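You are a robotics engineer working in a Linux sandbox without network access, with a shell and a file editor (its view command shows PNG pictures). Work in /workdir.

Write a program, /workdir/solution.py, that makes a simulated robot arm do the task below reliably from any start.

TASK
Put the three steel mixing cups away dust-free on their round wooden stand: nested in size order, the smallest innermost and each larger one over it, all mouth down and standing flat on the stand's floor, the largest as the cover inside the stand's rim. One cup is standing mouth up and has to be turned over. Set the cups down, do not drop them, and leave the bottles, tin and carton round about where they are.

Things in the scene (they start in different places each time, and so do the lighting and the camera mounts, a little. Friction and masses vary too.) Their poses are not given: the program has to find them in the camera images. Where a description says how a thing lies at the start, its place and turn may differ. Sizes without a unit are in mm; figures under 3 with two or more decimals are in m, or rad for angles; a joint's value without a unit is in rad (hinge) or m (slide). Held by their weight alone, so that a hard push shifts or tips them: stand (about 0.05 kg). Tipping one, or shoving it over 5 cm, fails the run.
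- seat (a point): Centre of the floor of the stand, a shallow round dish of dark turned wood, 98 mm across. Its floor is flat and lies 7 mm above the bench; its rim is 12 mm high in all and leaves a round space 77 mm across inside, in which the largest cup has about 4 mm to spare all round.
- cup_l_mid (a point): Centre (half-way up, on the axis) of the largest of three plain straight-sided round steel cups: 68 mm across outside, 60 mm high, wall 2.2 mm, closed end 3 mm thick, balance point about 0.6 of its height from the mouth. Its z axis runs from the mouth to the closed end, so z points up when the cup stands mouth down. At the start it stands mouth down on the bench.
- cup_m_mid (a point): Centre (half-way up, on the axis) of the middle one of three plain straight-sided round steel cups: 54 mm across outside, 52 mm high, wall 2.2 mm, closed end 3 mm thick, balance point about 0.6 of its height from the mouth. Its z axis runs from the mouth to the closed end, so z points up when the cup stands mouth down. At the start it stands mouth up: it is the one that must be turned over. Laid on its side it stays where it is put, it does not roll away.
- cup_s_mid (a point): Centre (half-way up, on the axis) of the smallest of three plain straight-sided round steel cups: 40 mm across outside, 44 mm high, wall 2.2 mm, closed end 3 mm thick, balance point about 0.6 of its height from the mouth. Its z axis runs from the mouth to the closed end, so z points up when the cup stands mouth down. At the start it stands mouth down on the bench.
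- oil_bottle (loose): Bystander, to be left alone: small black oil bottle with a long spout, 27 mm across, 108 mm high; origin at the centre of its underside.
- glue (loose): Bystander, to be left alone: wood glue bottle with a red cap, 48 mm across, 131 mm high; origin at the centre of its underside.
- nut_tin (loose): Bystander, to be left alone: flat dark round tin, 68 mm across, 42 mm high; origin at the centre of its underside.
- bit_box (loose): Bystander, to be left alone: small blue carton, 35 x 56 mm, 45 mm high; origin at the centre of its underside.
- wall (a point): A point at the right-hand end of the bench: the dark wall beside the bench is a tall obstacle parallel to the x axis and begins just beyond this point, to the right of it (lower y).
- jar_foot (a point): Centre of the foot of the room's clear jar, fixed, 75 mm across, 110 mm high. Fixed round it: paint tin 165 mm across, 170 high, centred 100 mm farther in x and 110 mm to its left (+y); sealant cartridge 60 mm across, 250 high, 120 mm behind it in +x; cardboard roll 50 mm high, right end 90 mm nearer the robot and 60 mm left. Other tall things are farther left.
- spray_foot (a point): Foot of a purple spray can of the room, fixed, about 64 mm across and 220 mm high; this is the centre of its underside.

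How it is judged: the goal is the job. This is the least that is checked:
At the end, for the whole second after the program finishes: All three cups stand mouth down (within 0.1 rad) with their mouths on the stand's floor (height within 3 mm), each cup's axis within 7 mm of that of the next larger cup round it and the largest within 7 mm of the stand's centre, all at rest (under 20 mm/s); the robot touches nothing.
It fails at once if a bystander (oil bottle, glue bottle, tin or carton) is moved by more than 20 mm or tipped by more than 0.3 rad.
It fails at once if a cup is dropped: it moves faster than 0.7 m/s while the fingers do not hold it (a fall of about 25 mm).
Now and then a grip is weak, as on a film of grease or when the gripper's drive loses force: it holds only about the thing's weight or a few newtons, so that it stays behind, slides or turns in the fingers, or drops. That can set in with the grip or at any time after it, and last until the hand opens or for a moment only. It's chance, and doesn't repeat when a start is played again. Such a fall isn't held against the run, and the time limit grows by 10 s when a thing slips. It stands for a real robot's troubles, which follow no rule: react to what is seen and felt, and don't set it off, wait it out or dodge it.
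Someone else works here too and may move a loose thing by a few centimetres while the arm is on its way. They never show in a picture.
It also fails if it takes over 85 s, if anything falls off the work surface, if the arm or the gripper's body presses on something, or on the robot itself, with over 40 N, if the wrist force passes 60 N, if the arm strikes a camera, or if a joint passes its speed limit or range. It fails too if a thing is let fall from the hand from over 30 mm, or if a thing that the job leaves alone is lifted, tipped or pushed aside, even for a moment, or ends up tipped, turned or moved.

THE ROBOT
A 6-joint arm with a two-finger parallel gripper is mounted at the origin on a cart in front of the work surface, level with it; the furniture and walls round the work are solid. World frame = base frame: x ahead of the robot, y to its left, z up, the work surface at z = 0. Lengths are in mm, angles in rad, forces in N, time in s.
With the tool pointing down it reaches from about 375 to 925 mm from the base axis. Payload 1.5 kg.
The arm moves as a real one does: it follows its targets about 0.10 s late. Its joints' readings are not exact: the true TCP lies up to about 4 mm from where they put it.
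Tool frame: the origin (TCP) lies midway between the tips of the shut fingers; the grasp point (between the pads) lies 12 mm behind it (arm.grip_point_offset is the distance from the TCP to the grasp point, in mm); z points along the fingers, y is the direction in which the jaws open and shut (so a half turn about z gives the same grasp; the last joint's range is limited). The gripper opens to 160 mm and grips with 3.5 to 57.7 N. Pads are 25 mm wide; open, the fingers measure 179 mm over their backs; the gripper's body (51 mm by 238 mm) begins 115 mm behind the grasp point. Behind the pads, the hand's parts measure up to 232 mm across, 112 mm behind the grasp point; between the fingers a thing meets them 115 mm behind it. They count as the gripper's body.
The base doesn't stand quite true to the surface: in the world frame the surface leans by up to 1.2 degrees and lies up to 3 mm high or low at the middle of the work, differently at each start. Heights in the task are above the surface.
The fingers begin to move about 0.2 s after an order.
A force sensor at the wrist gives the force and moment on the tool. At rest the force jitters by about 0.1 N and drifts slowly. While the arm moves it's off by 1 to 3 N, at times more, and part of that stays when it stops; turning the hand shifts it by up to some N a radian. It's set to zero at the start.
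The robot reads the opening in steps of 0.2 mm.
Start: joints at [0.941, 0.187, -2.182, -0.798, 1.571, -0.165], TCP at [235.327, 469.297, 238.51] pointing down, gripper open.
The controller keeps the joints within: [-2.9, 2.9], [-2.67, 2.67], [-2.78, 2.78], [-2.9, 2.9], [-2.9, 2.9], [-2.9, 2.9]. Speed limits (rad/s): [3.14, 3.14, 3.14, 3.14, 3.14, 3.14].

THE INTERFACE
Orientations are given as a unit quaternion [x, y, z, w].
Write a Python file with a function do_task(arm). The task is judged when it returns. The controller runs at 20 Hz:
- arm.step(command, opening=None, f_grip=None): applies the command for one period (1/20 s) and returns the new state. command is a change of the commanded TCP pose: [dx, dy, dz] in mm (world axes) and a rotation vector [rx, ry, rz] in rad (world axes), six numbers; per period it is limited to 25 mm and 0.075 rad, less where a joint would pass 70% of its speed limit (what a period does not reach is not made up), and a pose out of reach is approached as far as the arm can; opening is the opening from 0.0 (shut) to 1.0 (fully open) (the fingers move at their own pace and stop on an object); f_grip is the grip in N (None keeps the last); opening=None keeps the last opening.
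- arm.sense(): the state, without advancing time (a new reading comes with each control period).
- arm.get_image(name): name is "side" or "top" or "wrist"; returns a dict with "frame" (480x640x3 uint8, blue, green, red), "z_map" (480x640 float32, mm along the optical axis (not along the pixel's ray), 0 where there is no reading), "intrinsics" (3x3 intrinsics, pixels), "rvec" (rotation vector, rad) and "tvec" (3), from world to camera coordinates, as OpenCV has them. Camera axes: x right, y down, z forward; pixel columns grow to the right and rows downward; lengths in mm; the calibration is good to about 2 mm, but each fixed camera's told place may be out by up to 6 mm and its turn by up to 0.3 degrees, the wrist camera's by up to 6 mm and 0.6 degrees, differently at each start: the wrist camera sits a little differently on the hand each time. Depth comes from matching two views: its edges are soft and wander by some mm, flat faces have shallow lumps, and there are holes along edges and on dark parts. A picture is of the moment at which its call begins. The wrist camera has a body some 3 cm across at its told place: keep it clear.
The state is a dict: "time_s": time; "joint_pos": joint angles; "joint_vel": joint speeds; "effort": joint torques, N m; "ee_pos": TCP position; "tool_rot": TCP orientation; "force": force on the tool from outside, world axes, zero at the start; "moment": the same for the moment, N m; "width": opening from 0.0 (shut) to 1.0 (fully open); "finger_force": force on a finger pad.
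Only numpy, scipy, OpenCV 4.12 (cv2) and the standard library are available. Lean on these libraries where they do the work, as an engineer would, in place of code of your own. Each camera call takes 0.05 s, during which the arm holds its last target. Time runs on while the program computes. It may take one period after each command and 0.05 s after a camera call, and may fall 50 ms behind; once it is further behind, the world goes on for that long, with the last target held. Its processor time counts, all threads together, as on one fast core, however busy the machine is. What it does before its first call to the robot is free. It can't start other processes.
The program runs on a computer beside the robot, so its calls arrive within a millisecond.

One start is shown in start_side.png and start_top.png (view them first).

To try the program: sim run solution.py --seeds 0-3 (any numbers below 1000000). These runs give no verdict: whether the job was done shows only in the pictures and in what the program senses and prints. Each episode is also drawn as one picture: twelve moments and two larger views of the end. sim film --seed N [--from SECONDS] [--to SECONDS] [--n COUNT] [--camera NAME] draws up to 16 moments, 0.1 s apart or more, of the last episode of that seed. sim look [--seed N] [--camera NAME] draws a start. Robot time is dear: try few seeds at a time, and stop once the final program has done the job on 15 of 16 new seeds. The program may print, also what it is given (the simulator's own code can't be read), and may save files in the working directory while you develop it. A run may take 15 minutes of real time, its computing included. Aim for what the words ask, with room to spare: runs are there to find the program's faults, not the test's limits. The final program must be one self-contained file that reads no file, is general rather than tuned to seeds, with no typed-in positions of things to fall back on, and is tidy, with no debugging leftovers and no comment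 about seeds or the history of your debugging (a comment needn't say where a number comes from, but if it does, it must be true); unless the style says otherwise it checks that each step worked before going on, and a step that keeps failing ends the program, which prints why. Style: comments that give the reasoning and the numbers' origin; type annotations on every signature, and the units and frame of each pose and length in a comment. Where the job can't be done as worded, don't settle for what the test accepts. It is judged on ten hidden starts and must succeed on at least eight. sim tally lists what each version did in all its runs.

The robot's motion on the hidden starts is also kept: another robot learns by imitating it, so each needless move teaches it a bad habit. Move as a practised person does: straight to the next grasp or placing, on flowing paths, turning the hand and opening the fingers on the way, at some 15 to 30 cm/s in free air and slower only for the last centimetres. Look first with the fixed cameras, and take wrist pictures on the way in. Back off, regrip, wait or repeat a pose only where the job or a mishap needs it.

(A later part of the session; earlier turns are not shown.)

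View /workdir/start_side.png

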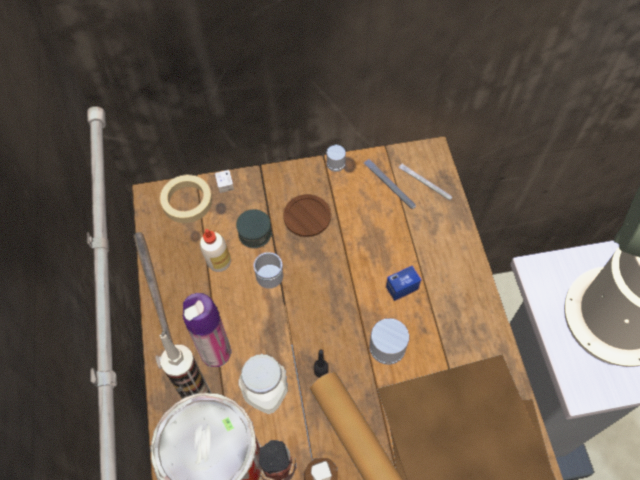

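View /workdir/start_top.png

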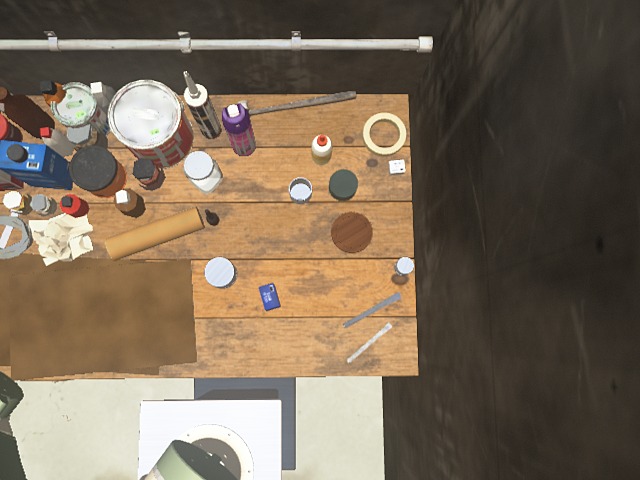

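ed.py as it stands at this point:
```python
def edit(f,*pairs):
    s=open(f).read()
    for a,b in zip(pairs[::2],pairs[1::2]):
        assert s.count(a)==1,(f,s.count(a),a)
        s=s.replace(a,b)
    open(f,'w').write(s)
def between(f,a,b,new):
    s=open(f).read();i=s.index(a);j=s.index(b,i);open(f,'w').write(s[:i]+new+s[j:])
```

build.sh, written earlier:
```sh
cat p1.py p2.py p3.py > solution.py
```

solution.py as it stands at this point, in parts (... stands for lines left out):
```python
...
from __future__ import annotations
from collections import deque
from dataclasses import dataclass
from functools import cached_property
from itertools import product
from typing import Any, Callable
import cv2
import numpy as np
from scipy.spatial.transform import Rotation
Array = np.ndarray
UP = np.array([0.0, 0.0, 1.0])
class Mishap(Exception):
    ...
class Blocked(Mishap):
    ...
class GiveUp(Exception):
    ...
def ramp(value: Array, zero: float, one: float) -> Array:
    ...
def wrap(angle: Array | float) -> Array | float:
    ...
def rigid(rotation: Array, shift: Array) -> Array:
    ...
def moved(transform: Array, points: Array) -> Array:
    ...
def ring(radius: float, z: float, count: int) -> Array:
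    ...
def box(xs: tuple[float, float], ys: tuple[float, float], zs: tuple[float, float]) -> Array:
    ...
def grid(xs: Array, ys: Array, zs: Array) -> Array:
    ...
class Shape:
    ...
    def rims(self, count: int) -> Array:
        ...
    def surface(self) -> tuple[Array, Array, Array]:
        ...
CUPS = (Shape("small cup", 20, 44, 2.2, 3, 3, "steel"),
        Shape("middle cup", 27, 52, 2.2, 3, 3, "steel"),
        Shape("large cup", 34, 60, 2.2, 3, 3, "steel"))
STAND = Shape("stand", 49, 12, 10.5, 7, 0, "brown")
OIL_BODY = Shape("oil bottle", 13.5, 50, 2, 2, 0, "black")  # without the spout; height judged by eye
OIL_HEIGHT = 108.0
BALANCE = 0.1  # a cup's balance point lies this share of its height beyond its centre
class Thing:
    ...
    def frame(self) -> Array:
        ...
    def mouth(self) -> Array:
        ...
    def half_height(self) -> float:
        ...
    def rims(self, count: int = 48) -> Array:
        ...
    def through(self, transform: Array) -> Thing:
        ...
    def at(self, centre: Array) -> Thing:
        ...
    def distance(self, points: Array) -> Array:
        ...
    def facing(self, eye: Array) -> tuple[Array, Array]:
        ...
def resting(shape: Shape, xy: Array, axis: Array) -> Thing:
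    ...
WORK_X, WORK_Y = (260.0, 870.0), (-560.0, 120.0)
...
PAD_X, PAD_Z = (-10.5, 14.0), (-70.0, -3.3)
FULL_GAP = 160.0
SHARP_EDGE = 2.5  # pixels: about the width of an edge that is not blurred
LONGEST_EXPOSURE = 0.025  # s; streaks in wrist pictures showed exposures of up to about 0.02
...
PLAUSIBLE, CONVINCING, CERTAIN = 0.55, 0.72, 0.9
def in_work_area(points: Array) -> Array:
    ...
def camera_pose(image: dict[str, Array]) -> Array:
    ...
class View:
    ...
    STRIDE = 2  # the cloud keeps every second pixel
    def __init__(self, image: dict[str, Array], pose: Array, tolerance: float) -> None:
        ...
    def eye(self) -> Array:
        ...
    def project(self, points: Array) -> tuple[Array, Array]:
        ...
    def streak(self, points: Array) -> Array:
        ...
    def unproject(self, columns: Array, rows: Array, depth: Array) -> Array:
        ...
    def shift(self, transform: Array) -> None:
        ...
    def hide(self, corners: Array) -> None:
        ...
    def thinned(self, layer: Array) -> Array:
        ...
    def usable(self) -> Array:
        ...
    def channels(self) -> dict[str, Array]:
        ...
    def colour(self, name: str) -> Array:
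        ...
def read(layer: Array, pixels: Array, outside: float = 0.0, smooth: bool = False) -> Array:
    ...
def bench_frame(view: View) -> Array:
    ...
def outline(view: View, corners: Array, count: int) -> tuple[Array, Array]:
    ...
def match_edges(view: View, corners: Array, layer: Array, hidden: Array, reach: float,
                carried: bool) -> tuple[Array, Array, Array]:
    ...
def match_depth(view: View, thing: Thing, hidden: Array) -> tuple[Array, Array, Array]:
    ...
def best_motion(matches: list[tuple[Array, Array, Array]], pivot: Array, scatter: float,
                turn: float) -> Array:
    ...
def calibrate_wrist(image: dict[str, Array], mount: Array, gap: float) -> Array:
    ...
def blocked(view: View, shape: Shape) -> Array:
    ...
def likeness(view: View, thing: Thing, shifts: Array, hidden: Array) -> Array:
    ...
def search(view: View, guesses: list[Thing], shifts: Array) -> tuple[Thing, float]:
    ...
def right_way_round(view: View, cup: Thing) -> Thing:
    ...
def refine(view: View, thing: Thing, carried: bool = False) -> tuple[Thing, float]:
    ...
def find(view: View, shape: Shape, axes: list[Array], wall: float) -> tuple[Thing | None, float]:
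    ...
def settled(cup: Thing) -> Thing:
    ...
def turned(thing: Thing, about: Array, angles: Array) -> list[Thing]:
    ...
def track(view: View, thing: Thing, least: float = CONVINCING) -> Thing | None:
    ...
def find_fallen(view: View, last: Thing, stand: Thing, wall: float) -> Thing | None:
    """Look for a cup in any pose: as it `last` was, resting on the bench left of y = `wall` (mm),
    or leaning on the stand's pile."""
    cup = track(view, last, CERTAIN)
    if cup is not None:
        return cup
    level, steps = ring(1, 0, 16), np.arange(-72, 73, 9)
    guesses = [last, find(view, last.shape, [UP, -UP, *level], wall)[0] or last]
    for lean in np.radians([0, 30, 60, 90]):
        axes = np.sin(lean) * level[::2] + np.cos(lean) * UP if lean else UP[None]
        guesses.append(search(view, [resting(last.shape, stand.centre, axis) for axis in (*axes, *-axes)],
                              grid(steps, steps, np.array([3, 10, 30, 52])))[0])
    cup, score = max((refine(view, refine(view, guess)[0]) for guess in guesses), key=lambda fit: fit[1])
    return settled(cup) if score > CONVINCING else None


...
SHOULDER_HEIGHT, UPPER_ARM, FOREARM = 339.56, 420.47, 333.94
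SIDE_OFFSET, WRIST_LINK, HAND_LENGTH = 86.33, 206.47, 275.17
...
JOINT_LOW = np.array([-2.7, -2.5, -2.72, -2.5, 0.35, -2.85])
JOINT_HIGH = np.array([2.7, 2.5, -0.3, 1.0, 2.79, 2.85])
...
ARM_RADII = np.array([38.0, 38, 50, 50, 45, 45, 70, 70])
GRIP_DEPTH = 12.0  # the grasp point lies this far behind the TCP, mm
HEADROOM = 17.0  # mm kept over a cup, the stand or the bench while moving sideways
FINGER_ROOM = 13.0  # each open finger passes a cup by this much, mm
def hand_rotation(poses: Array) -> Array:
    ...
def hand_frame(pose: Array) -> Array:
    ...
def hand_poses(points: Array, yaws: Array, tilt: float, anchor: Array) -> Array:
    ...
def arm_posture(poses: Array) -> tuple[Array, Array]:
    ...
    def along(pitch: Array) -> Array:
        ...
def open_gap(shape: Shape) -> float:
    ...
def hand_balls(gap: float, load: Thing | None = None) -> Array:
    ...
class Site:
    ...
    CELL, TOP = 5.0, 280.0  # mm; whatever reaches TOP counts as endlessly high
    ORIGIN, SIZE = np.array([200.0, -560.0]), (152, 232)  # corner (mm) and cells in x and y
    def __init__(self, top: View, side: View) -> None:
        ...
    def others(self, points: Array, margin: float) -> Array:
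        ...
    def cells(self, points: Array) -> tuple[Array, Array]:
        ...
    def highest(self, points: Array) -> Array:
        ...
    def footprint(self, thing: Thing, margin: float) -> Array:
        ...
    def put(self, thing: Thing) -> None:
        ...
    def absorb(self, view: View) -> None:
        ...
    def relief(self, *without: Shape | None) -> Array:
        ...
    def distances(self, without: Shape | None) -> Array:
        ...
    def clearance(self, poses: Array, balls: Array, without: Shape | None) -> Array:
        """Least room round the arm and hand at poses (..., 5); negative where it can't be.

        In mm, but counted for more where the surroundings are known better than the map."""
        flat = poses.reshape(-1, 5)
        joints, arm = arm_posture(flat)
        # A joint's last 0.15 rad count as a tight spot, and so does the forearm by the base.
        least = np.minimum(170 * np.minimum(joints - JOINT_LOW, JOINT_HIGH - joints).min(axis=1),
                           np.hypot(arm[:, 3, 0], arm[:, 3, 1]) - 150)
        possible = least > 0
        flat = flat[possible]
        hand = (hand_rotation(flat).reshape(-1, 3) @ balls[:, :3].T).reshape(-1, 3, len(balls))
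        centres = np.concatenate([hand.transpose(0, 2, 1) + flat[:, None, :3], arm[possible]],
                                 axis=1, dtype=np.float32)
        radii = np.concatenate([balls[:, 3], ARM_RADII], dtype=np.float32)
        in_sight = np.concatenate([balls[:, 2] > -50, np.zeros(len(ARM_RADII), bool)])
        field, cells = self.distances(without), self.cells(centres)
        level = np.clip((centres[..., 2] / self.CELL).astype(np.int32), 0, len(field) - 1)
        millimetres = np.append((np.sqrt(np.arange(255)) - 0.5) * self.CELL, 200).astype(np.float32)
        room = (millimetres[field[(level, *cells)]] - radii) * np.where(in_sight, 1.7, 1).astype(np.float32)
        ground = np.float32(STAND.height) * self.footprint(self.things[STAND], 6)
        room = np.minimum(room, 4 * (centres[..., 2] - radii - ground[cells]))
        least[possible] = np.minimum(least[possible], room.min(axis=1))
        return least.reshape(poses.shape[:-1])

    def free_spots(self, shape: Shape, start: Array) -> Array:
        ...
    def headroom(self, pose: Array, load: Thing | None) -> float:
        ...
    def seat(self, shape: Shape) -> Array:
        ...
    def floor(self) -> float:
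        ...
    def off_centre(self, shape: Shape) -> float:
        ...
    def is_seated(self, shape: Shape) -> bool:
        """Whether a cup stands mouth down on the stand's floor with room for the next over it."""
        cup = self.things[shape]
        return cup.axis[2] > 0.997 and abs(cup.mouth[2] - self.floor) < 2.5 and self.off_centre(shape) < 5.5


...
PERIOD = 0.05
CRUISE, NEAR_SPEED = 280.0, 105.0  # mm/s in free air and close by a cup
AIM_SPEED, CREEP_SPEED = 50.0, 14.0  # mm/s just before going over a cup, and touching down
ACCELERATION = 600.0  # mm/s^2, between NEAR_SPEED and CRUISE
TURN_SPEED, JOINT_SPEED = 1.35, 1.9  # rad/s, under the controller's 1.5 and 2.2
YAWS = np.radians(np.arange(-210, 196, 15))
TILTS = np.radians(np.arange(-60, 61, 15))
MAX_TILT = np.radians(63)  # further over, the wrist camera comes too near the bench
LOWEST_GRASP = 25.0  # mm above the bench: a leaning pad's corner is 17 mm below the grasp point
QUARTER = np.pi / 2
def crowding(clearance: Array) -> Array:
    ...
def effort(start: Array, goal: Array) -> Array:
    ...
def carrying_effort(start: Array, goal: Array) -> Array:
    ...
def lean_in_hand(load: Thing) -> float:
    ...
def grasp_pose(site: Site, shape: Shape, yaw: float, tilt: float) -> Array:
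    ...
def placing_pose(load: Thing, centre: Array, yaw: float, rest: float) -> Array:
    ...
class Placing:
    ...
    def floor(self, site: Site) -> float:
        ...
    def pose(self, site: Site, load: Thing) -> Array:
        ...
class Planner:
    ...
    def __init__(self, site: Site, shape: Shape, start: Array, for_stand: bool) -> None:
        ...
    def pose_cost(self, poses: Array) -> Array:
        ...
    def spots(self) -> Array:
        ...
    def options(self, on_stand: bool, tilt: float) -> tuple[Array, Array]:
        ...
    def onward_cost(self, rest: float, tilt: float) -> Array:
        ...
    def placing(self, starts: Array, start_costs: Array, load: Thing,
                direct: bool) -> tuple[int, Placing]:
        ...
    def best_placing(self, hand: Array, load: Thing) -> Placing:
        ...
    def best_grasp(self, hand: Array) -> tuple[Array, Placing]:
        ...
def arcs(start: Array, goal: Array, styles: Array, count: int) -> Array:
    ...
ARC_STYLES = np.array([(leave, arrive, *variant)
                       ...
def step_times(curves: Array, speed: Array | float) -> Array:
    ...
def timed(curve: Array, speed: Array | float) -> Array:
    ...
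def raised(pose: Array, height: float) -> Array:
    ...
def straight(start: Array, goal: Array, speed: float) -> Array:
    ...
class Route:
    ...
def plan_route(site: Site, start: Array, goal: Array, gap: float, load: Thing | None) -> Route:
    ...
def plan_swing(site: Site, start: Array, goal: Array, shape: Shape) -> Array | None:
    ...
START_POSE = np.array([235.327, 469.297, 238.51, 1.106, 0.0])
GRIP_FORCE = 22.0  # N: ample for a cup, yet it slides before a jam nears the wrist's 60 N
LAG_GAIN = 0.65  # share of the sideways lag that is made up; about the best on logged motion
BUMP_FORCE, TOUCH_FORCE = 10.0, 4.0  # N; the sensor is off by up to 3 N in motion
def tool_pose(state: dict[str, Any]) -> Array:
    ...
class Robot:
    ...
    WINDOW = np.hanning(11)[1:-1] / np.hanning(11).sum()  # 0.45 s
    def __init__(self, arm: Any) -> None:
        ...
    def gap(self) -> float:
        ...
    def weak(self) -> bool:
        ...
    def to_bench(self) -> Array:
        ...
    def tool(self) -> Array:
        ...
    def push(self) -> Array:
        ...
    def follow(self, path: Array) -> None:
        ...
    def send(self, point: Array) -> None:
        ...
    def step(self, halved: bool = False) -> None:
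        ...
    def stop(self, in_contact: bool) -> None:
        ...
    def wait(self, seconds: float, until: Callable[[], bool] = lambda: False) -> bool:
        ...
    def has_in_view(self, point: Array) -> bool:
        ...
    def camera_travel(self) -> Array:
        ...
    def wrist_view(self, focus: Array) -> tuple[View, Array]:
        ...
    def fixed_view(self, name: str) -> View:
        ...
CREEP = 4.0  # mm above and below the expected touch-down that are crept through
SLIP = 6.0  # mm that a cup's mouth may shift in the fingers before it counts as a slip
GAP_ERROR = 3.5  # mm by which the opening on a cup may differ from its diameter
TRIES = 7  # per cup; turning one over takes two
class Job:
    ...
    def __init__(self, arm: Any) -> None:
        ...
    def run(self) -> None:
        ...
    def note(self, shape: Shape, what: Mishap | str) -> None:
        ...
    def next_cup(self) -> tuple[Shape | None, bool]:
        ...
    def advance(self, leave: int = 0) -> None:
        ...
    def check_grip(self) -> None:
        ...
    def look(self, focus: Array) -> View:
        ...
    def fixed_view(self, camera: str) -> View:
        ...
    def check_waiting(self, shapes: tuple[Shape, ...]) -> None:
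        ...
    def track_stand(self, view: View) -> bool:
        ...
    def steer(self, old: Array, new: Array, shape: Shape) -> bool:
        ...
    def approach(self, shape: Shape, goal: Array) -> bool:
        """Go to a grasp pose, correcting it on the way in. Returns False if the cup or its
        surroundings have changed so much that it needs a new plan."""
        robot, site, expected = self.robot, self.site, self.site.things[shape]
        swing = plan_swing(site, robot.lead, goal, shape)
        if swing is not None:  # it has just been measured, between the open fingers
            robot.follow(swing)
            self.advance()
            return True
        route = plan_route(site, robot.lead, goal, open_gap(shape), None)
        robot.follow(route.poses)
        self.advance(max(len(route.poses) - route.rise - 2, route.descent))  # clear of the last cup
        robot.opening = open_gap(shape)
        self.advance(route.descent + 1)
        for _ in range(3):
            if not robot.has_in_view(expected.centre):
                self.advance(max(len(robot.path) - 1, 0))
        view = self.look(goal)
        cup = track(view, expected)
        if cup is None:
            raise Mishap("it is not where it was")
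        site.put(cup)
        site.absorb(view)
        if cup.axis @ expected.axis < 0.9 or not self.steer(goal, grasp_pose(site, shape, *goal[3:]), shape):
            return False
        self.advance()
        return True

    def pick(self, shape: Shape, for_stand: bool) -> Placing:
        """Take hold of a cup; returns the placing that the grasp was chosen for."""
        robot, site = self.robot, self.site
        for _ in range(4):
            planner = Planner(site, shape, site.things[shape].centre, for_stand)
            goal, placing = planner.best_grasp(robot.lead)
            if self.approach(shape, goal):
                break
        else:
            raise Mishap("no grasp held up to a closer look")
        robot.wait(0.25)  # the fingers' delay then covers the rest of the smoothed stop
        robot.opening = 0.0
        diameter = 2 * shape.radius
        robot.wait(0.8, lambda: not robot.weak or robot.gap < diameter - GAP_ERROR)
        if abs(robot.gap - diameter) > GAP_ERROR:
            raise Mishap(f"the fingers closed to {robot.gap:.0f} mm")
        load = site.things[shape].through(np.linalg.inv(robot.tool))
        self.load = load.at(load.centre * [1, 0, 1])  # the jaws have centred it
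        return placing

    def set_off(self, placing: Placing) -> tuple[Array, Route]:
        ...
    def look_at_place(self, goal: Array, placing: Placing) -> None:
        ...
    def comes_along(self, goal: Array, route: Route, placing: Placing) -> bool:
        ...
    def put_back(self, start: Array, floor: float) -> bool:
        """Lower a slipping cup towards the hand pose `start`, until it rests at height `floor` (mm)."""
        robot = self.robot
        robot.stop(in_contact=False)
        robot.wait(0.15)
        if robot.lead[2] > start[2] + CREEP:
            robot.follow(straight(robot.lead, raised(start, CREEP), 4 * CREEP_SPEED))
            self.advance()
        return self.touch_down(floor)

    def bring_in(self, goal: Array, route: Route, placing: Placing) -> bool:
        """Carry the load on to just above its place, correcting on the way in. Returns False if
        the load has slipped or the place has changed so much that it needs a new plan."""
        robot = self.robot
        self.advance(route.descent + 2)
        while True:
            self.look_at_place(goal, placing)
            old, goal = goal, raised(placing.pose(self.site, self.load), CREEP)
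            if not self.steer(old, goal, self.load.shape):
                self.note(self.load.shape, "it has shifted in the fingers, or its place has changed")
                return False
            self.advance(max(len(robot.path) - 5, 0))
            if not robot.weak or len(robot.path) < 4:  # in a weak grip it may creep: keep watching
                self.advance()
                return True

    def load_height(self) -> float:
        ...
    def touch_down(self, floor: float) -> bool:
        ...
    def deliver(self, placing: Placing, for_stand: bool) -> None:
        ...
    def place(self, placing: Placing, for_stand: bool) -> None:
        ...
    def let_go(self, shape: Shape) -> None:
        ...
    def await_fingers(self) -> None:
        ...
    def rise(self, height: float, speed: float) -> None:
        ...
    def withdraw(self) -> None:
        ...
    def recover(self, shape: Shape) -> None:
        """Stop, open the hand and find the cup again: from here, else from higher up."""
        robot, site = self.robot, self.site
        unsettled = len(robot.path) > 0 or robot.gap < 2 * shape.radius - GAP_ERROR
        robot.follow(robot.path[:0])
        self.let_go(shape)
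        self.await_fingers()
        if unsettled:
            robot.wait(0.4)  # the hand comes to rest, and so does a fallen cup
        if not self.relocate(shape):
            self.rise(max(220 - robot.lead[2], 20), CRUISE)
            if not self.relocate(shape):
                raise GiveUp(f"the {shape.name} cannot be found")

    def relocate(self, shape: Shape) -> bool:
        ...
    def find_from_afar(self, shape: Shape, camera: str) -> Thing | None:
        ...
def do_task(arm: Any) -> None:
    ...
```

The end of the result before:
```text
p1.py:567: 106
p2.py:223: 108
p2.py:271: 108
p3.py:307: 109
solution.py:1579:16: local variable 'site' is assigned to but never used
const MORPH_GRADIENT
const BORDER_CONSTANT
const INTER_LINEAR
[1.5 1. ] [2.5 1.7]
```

```bash
cd /workdir && sed -n 567p p1.py; sed -n '223p;271p' p2.py; sed -n 307p p3.py; python3 - <<'E'
from ed import *
edit('p3.py','''        robot, site = self.robot, self.site
        unsettled''','''        robot = self.robot
        unsettled''',
'''        if cup.axis @ expected.axis < 0.9 or not self.steer(goal, grasp_pose(site, shape, *goal[3:]), shape):
''','''        corrected = grasp_pose(site, shape, *goal[3:])
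        if cup.axis @ expected.axis < 0.9 or not self.steer(goal, corrected, shape):
''')
edit('p2.py','''        room = (millimetres[field[(level, *cells)]] - radii) * np.where(in_sight, 1.7, 1).astype(np.float32)
''','''        room = millimetres[field[(level, *cells)]] - radii
        room[:, in_sight] *= 1.7  # the wrist camera checks round the fingertips and the load
''','''        return cup.axis[2] > 0.997 and abs(cup.mouth[2] - self.floor) < 2.5 and self.off_centre(shape) < 5.5
''','''        return (cup.axis[2] > 0.997 and abs(cup.mouth[2] - self.floor) < 2.5
                and self.off_centre(shape) < 5.5)
''')
edit('p1.py','''    cup, score = max((refine(view, refine(view, guess)[0]) for guess in guesses), key=lambda fit: fit[1])
''','''    fits = [refine(view, refine(view, guess)[0]) for guess in guesses]  # coarse guesses need two goes
    cup, score = max(fits, key=lambda fit: fit[1])
''')
E
sh build.sh; awk 'length>105{print FILENAME":"FNR": "$0}' solution.py; python3 -m pyflakes solution.py;  OMP_NUM_THREADS=1 python3 t6.py | grep -c FAIL; sim run solution.py --seeds 100-103
```

```text
        guesses.append(search(view, [resting(last.shape, stand.centre, axis) for axis in (*axes, *-axes)],
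        room = (millimetres[field[(level, *cells)]] - radii) * np.where(in_sight, 1.7, 1).astype(np.float32)
        return cup.axis[2] > 0.997 and abs(cup.mouth[2] - self.floor) < 2.5 and self.off_centre(shape) < 5.5
        if cup.axis @ expected.axis < 0.9 or not self.steer(goal, grasp_pose(site, shape, *goal[3:]), shape):
solution.py:567:         guesses.append(search(view, [resting(last.shape, stand.centre, axis) for axis in (*axes, *-axes)],
0
seed 100: ran (28.12 s, 0.37 s of it while the program computed)
  peaks (forces smoothed over 0.04 s; joint_speed as a share of its limit): {'wrist_N': 7.58, 'joint_speed': 0.61}
  printed:
    Done. Distances from the stand's axis in mm: small cup 1.5, middle cup 2.3, large cup 2.5.
seed 101: ran (26.59 s, 0.34 s of it while the program computed)
  peaks (forces smoothed over 0.04 s; joint_speed as a share of its limit): {'wrist_N': 14.92, 'joint_speed': 0.61}
  printed:
    Done. Distances from the stand's axis in mm: small cup 1.9, middle cup 1.9, large cup 2.2.
seed 102: ran (26.15 s, 0.2 s of it while the program computed)
  peaks (forces smoothed over 0.04 s; joint_speed as a share of its limit): {'wrist_N': 12.4, 'joint_speed': 0.56}; upsets: ['cup_l was moved 26 mm at 2.7 s']
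  printed:
    Done. Distances from the stand's axis in mm: small cup 1.6, middle cup 2.4, large cup 2.1.
seed 103: ran (28.36 s, 0.31 s of it while the program computed)
  peaks (forces smoothed over 0.04 s; joint_speed as a share of its limit): {'wrist_N': 22.31, 'joint_speed': 0.61}; upsets: ['cup_l was moved 18 mm at 2.8 s']
  printed:
    Done. Distances from the stand's axis in mm: small cup 0.6, middle cup 1.7, large cup 2.0.
seed 100 drawn, picture: /workdir/pics/film_60_100.png
seed 101 drawn, picture: /workdir/pics/film_60_101.png
seed 102 drawn, picture: /workdir/pics/film_60_102.png
seed 103 drawn, picture: /workdir/pics/film_60_103.png
4 run
```

```bash
cd /workdir && sim run solution.py --seeds 104-109
```

View /workdir/pics/film_60_103.png

```text
seed 104: ran (25.95 s, 0.3 s of it while the program computed)
  peaks (forces smoothed over 0.04 s; joint_speed as a share of its limit): {'wrist_N': 10.76, 'joint_speed': 0.57}
  printed:
    Done. Distances from the stand's axis in mm: small cup 1.2, middle cup 2.1, large cup 2.7.
seed 105: ran (28.33 s, 0.23 s of it while the program computed)
  peaks (forces smoothed over 0.04 s; joint_speed as a share of its limit): {'wrist_N': 8.35, 'joint_speed': 0.6}; upsets: ['cup_l was moved 29 mm at 9.2 s']
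  printed:
    Done. Distances from the stand's axis in mm: small cup 2.0, middle cup 1.1, large cup 2.5.
seed 106: ran (26.36 s, 0.36 s of it while the program computed)
  peaks (forces smoothed over 0.04 s; joint_speed as a share of its limit): {'wrist_N': 17.85, 'joint_speed': 0.6}
  printed:
    Done. Distances from the stand's axis in mm: small cup 0.9, middle cup 1.2, large cup 1.9.
seed 107: ran (30.57 s, 0.23 s of it while the program computed)
  peaks (forces smoothed over 0.04 s; joint_speed as a share of its limit): {'wrist_N': 11.0, 'joint_speed': 0.46}
  printed:
    11.4 s, middle cup: the grip was weak, so it was put back
    Done. Distances from the stand's axis in mm: small cup 0.3, middle cup 2.5, large cup 3.2.
seed 108: ran (29.04 s, 0.24 s of it while the program computed)
  peaks (forces smoothed over 0.04 s; joint_speed as a share of its limit): {'wrist_N': 16.24, 'joint_speed': 0.59}; upsets: ['cup_l was moved 27 mm at 2.8 s']
  printed:
    12.9 s, middle cup: the hand met something
    Done. Distances from the stand's axis in mm: small cup 0.9, middle cup 1.6, large cup 1.6.
seed 109: ran (25.67 s, 0.17 s of it while the program computed)
  peaks (forces smoothed over 0.04 s; joint_speed as a share of its limit): {'wrist_N': 15.52, 'joint_speed': 0.49}
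  printed:
    Done. Distances from the stand's axis in mm: small cup 1.2, middle cup 1.8, large cup 2.0.
seed 104 drawn, picture: /workdir/pics/film_66_104.png
seed 105 drawn, picture: /workdir/pics/film_66_105.png
seed 106 drawn, picture: /workdir/pics/film_66_106.png
seed 107 drawn, picture: /workdir/pics/film_66_107.png
seed 108 drawn, picture: /workdir/pics/film_66_108.png
seed 109 drawn, picture: /workdir/pics/film_66_109.png
6 run
```

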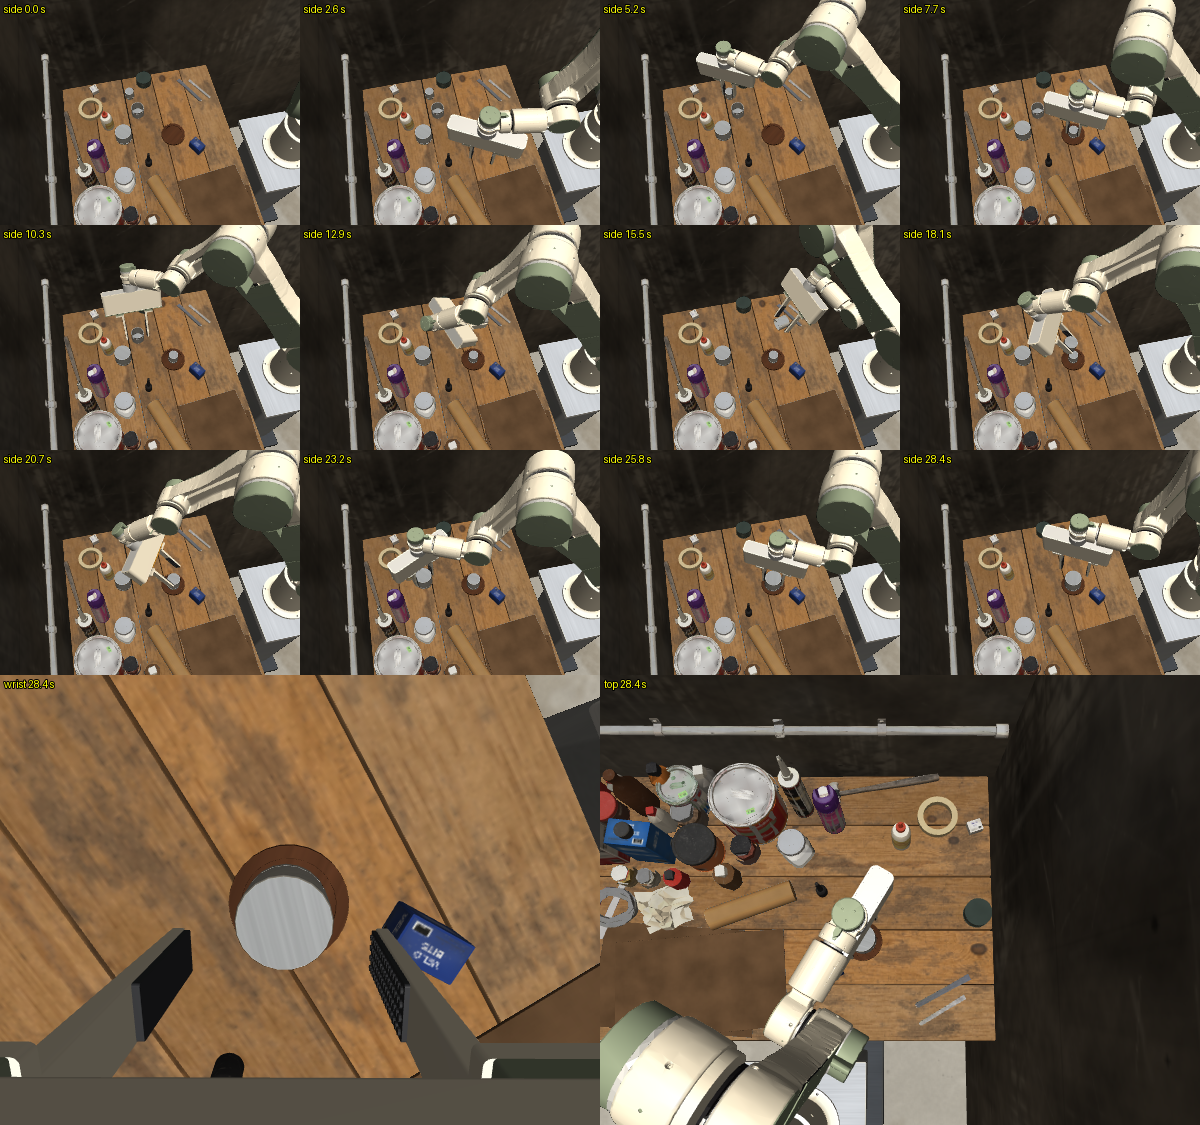

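```bash
cd /workdir && sim film --seed 108 --from 12.0 --to 13.6 --n 12 --camera wrist; sim run solution.py --seeds 110-115; sim tally | tail -4
```

```text
picture: /workdir/pics/part_0_108.png
seed 110: ran (25.92 s, 0.32 s of it while the program computed)
  peaks (forces smoothed over 0.04 s; joint_speed as a share of its limit): {'wrist_N': 14.04, 'joint_speed': 0.62}
  printed:
    Done. Distances from the stand's axis in mm: small cup 1.6, middle cup 1.4, large cup 2.0.
seed 111: ran (25.47 s, 0.22 s of it while the program computed)
  peaks (forces smoothed over 0.04 s; joint_speed as a share of its limit): {'wrist_N': 26.7, 'joint_speed': 0.58}
  printed:
    Done. Distances from the stand's axis in mm: small cup 1.1, middle cup 2.6, large cup 2.8.
seed 112: ran (27.29 s, 0.24 s of it while the program computed)
  peaks (forces smoothed over 0.04 s; joint_speed as a share of its limit): {'wrist_N': 11.22, 'joint_speed': 0.55}
  printed:
    Done. Distances from the stand's axis in mm: small cup 1.2, middle cup 1.4, large cup 2.0.
seed 113: ran (26.92 s, 0.37 s of it while the program computed)
  peaks (forces smoothed over 0.04 s; joint_speed as a share of its limit): {'wrist_N': 14.01, 'joint_speed': 0.59}
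  printed:
    Done. Distances from the stand's axis in mm: small cup 0.4, middle cup 0.4, large cup 2.1.
seed 114: ran (27.89 s, 0.24 s of it while the program computed)
  peaks (forces smoothed over 0.04 s; joint_speed as a share of its limit): {'wrist_N': 11.74, 'joint_speed': 0.61}
  printed:
    Done. Distances from the stand's axis in mm: small cup 1.3, middle cup 2.4, large cup 2.3.
seed 115: ran (26.71 s, 0.16 s of it while the program computed)
  peaks (forces smoothed over 0.04 s; joint_speed as a share of its limit): {'wrist_N': 11.47, 'joint_speed': 0.6}
  printed:
    Done. Distances from the stand's axis in mm: small cup 1.8, middle cup 1.4, large cup 2.2.
seed 110 drawn, picture: /workdir/pics/film_72_110.png
seed 111 drawn, picture: /workdir/pics/film_72_111.png
seed 112 drawn, picture: /workdir/pics/film_72_112.png
seed 113 drawn, picture: /workdir/pics/film_72_113.png
seed 114 drawn, picture: /workdir/pics/film_72_114.png
seed 115 drawn, picture: /workdir/pics/film_72_115.png
6 run
version 12, devsab.py: 3 runs, on seeds 9-11; peak wrist force 65 N, highest fall 26 mm, largest shift of a thing to be left alone 166 mm
version 13, dev.py: 6 runs, on seeds 20-25; peak wrist force 20 N, highest fall 0 mm, largest shift of a thing to be left alone 4 mm
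version 14, dev.py: 6 runs, on seeds 23-28; peak wrist force 24 N, highest fall 0 mm, largest shift of a thing to be left alone 4 mm
version 15, solution.py as it stands: 16 runs, on seeds 100-115; peak wrist force 27 N, highest fall 0 mm, largest shift of a thing to be left alone 4 mm
```

View /workdir/pics/part_0_108.png

```bash
cd /workdir && python3 - <<'E'
import cv2,glob,numpy as np
ims=[]
for s in range(100,116):
    im=cv2.imread(glob.glob(f'pics/film_*_{s}.png')[0])[675:];im=cv2.resize(im,None,fx=.55,fy=.55,interpolation=cv2.INTER_AREA)
    cv2.putText(im,str(s),(5,45),0,.8,(0,255,255),2);ims.append(im)
ims+=[0*im]*2
cv2.imwrite('v.png',np.vstack([np.hstack(ims[i:i+3]) for i in range(0,18,3)]))
E
grep -niE 'seed|debug|todo|open\(' solution.py; wc -l solution.py
```

View /workdir/v.png

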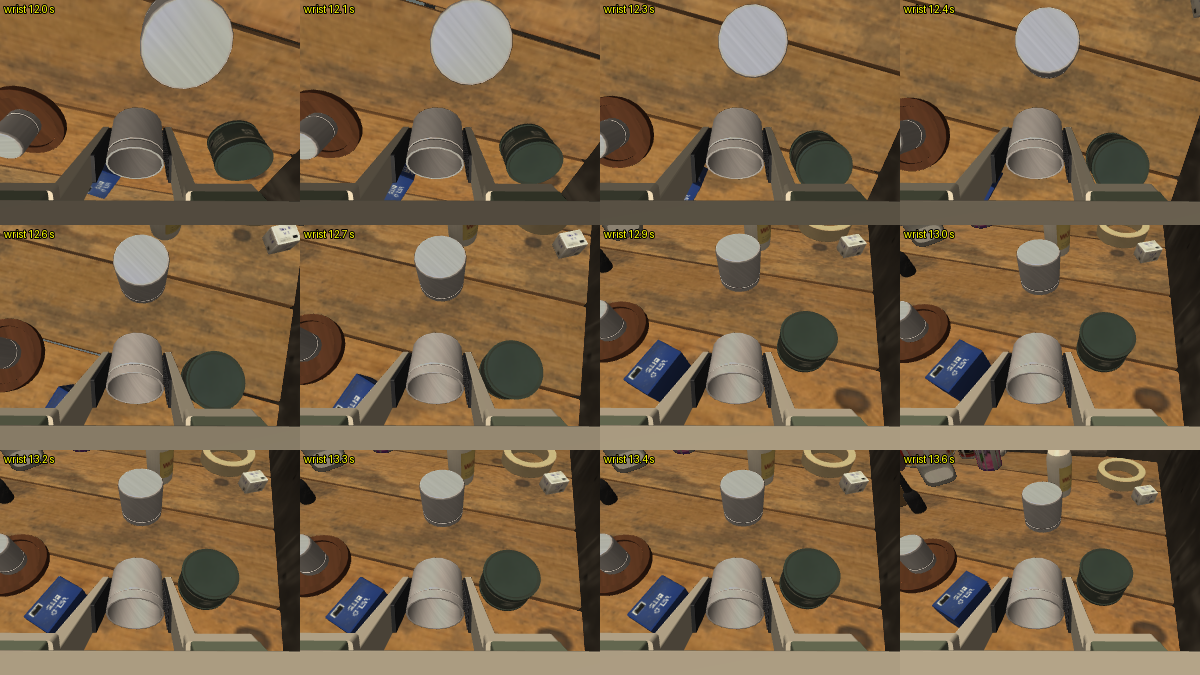

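```text
1632 solution.py
```

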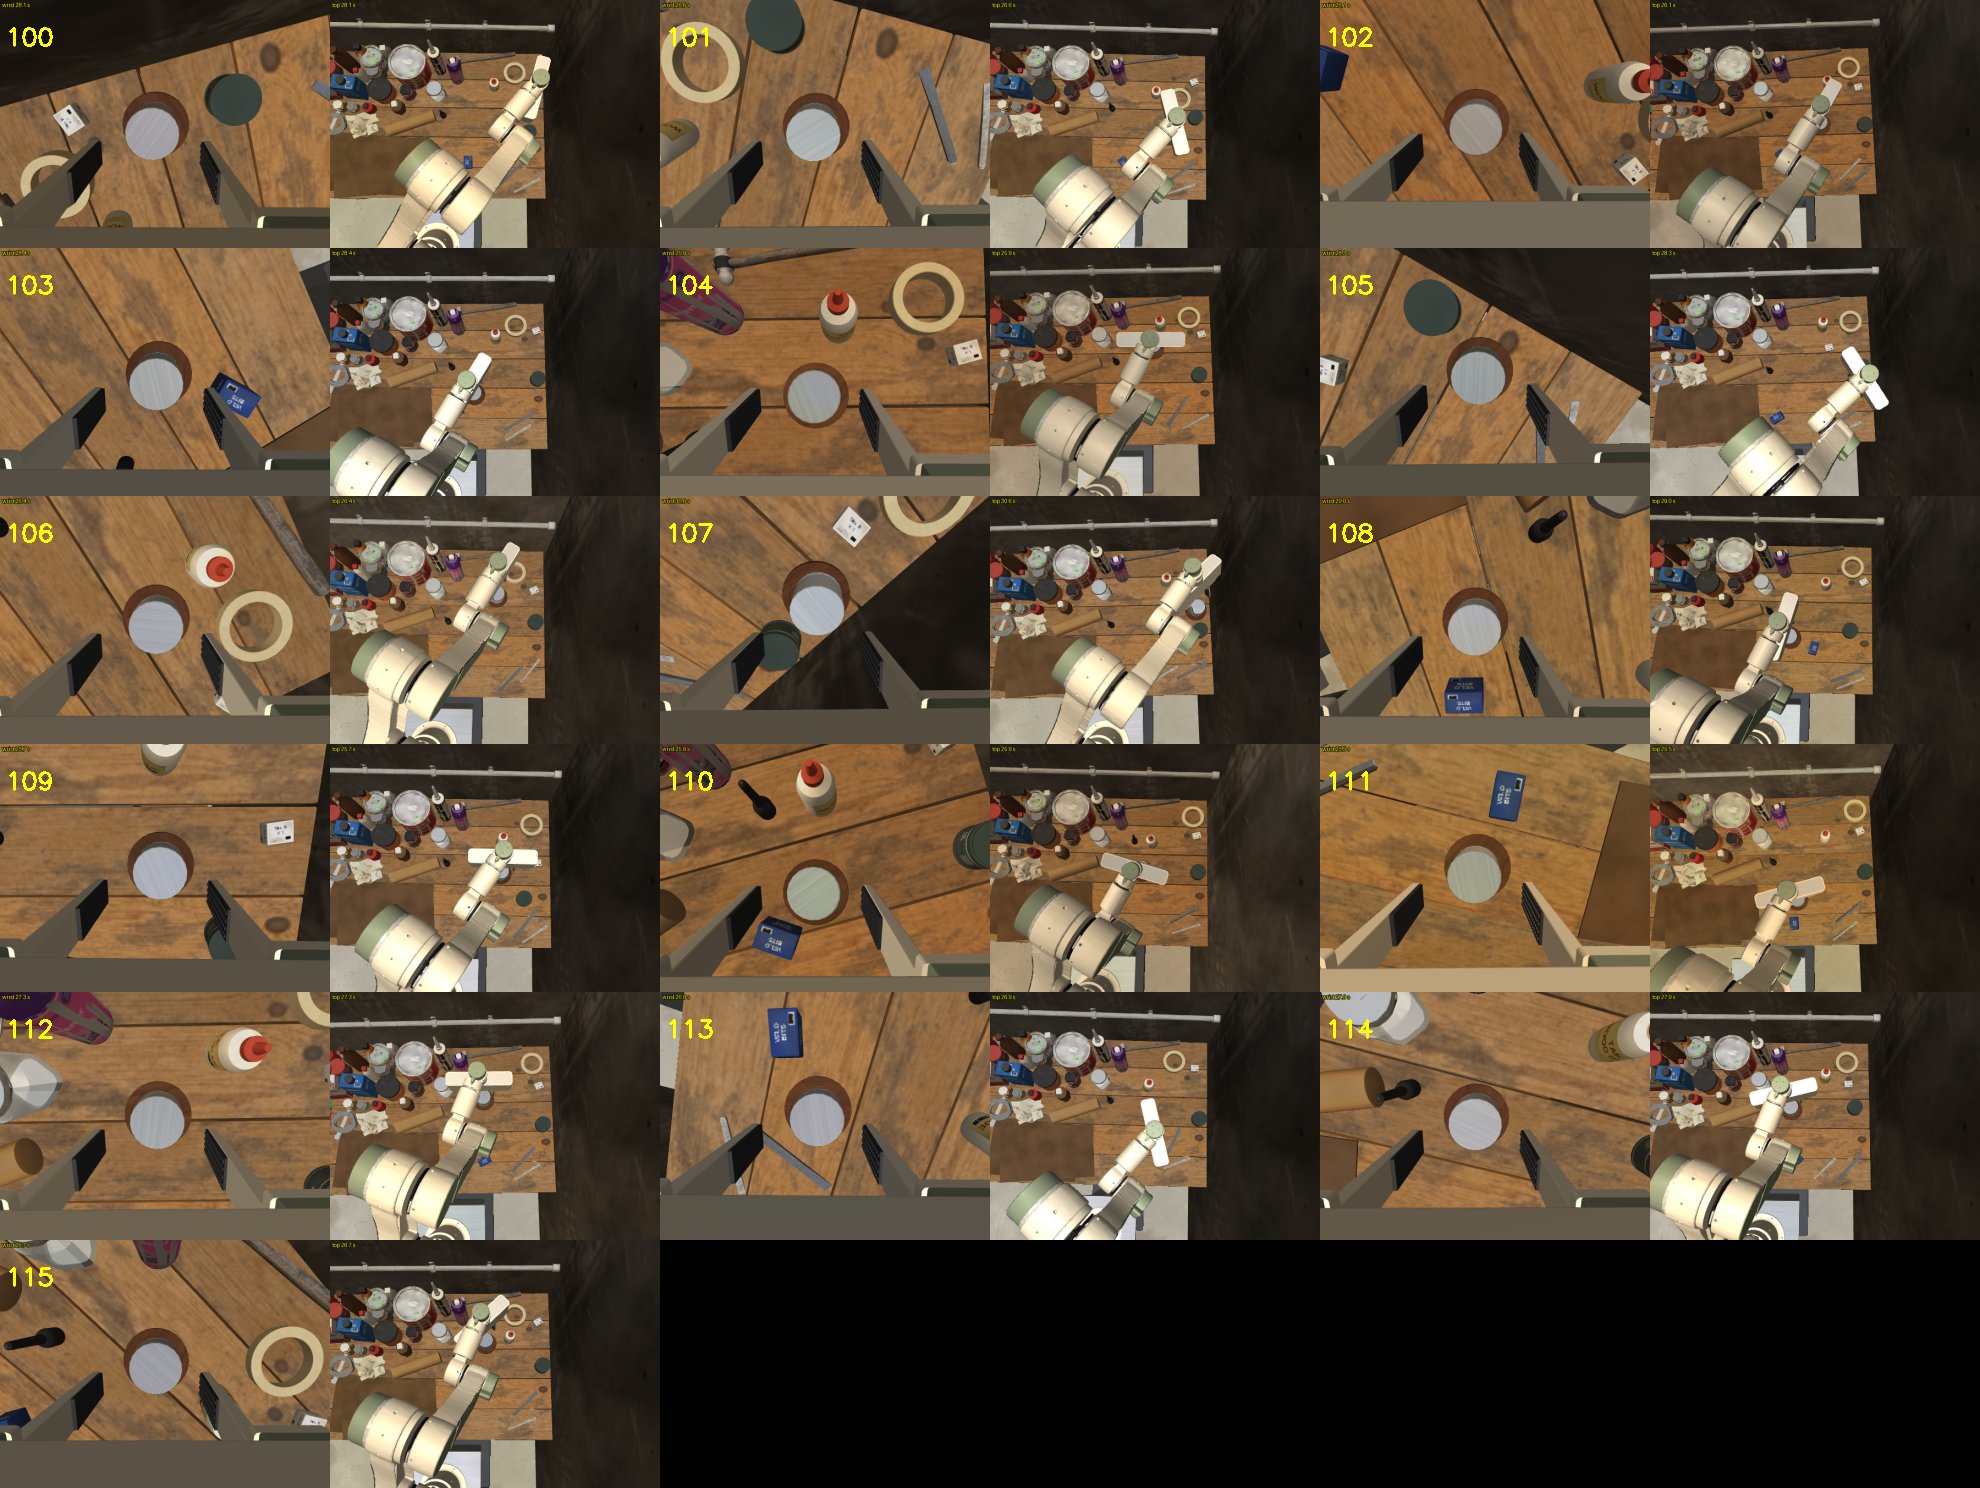

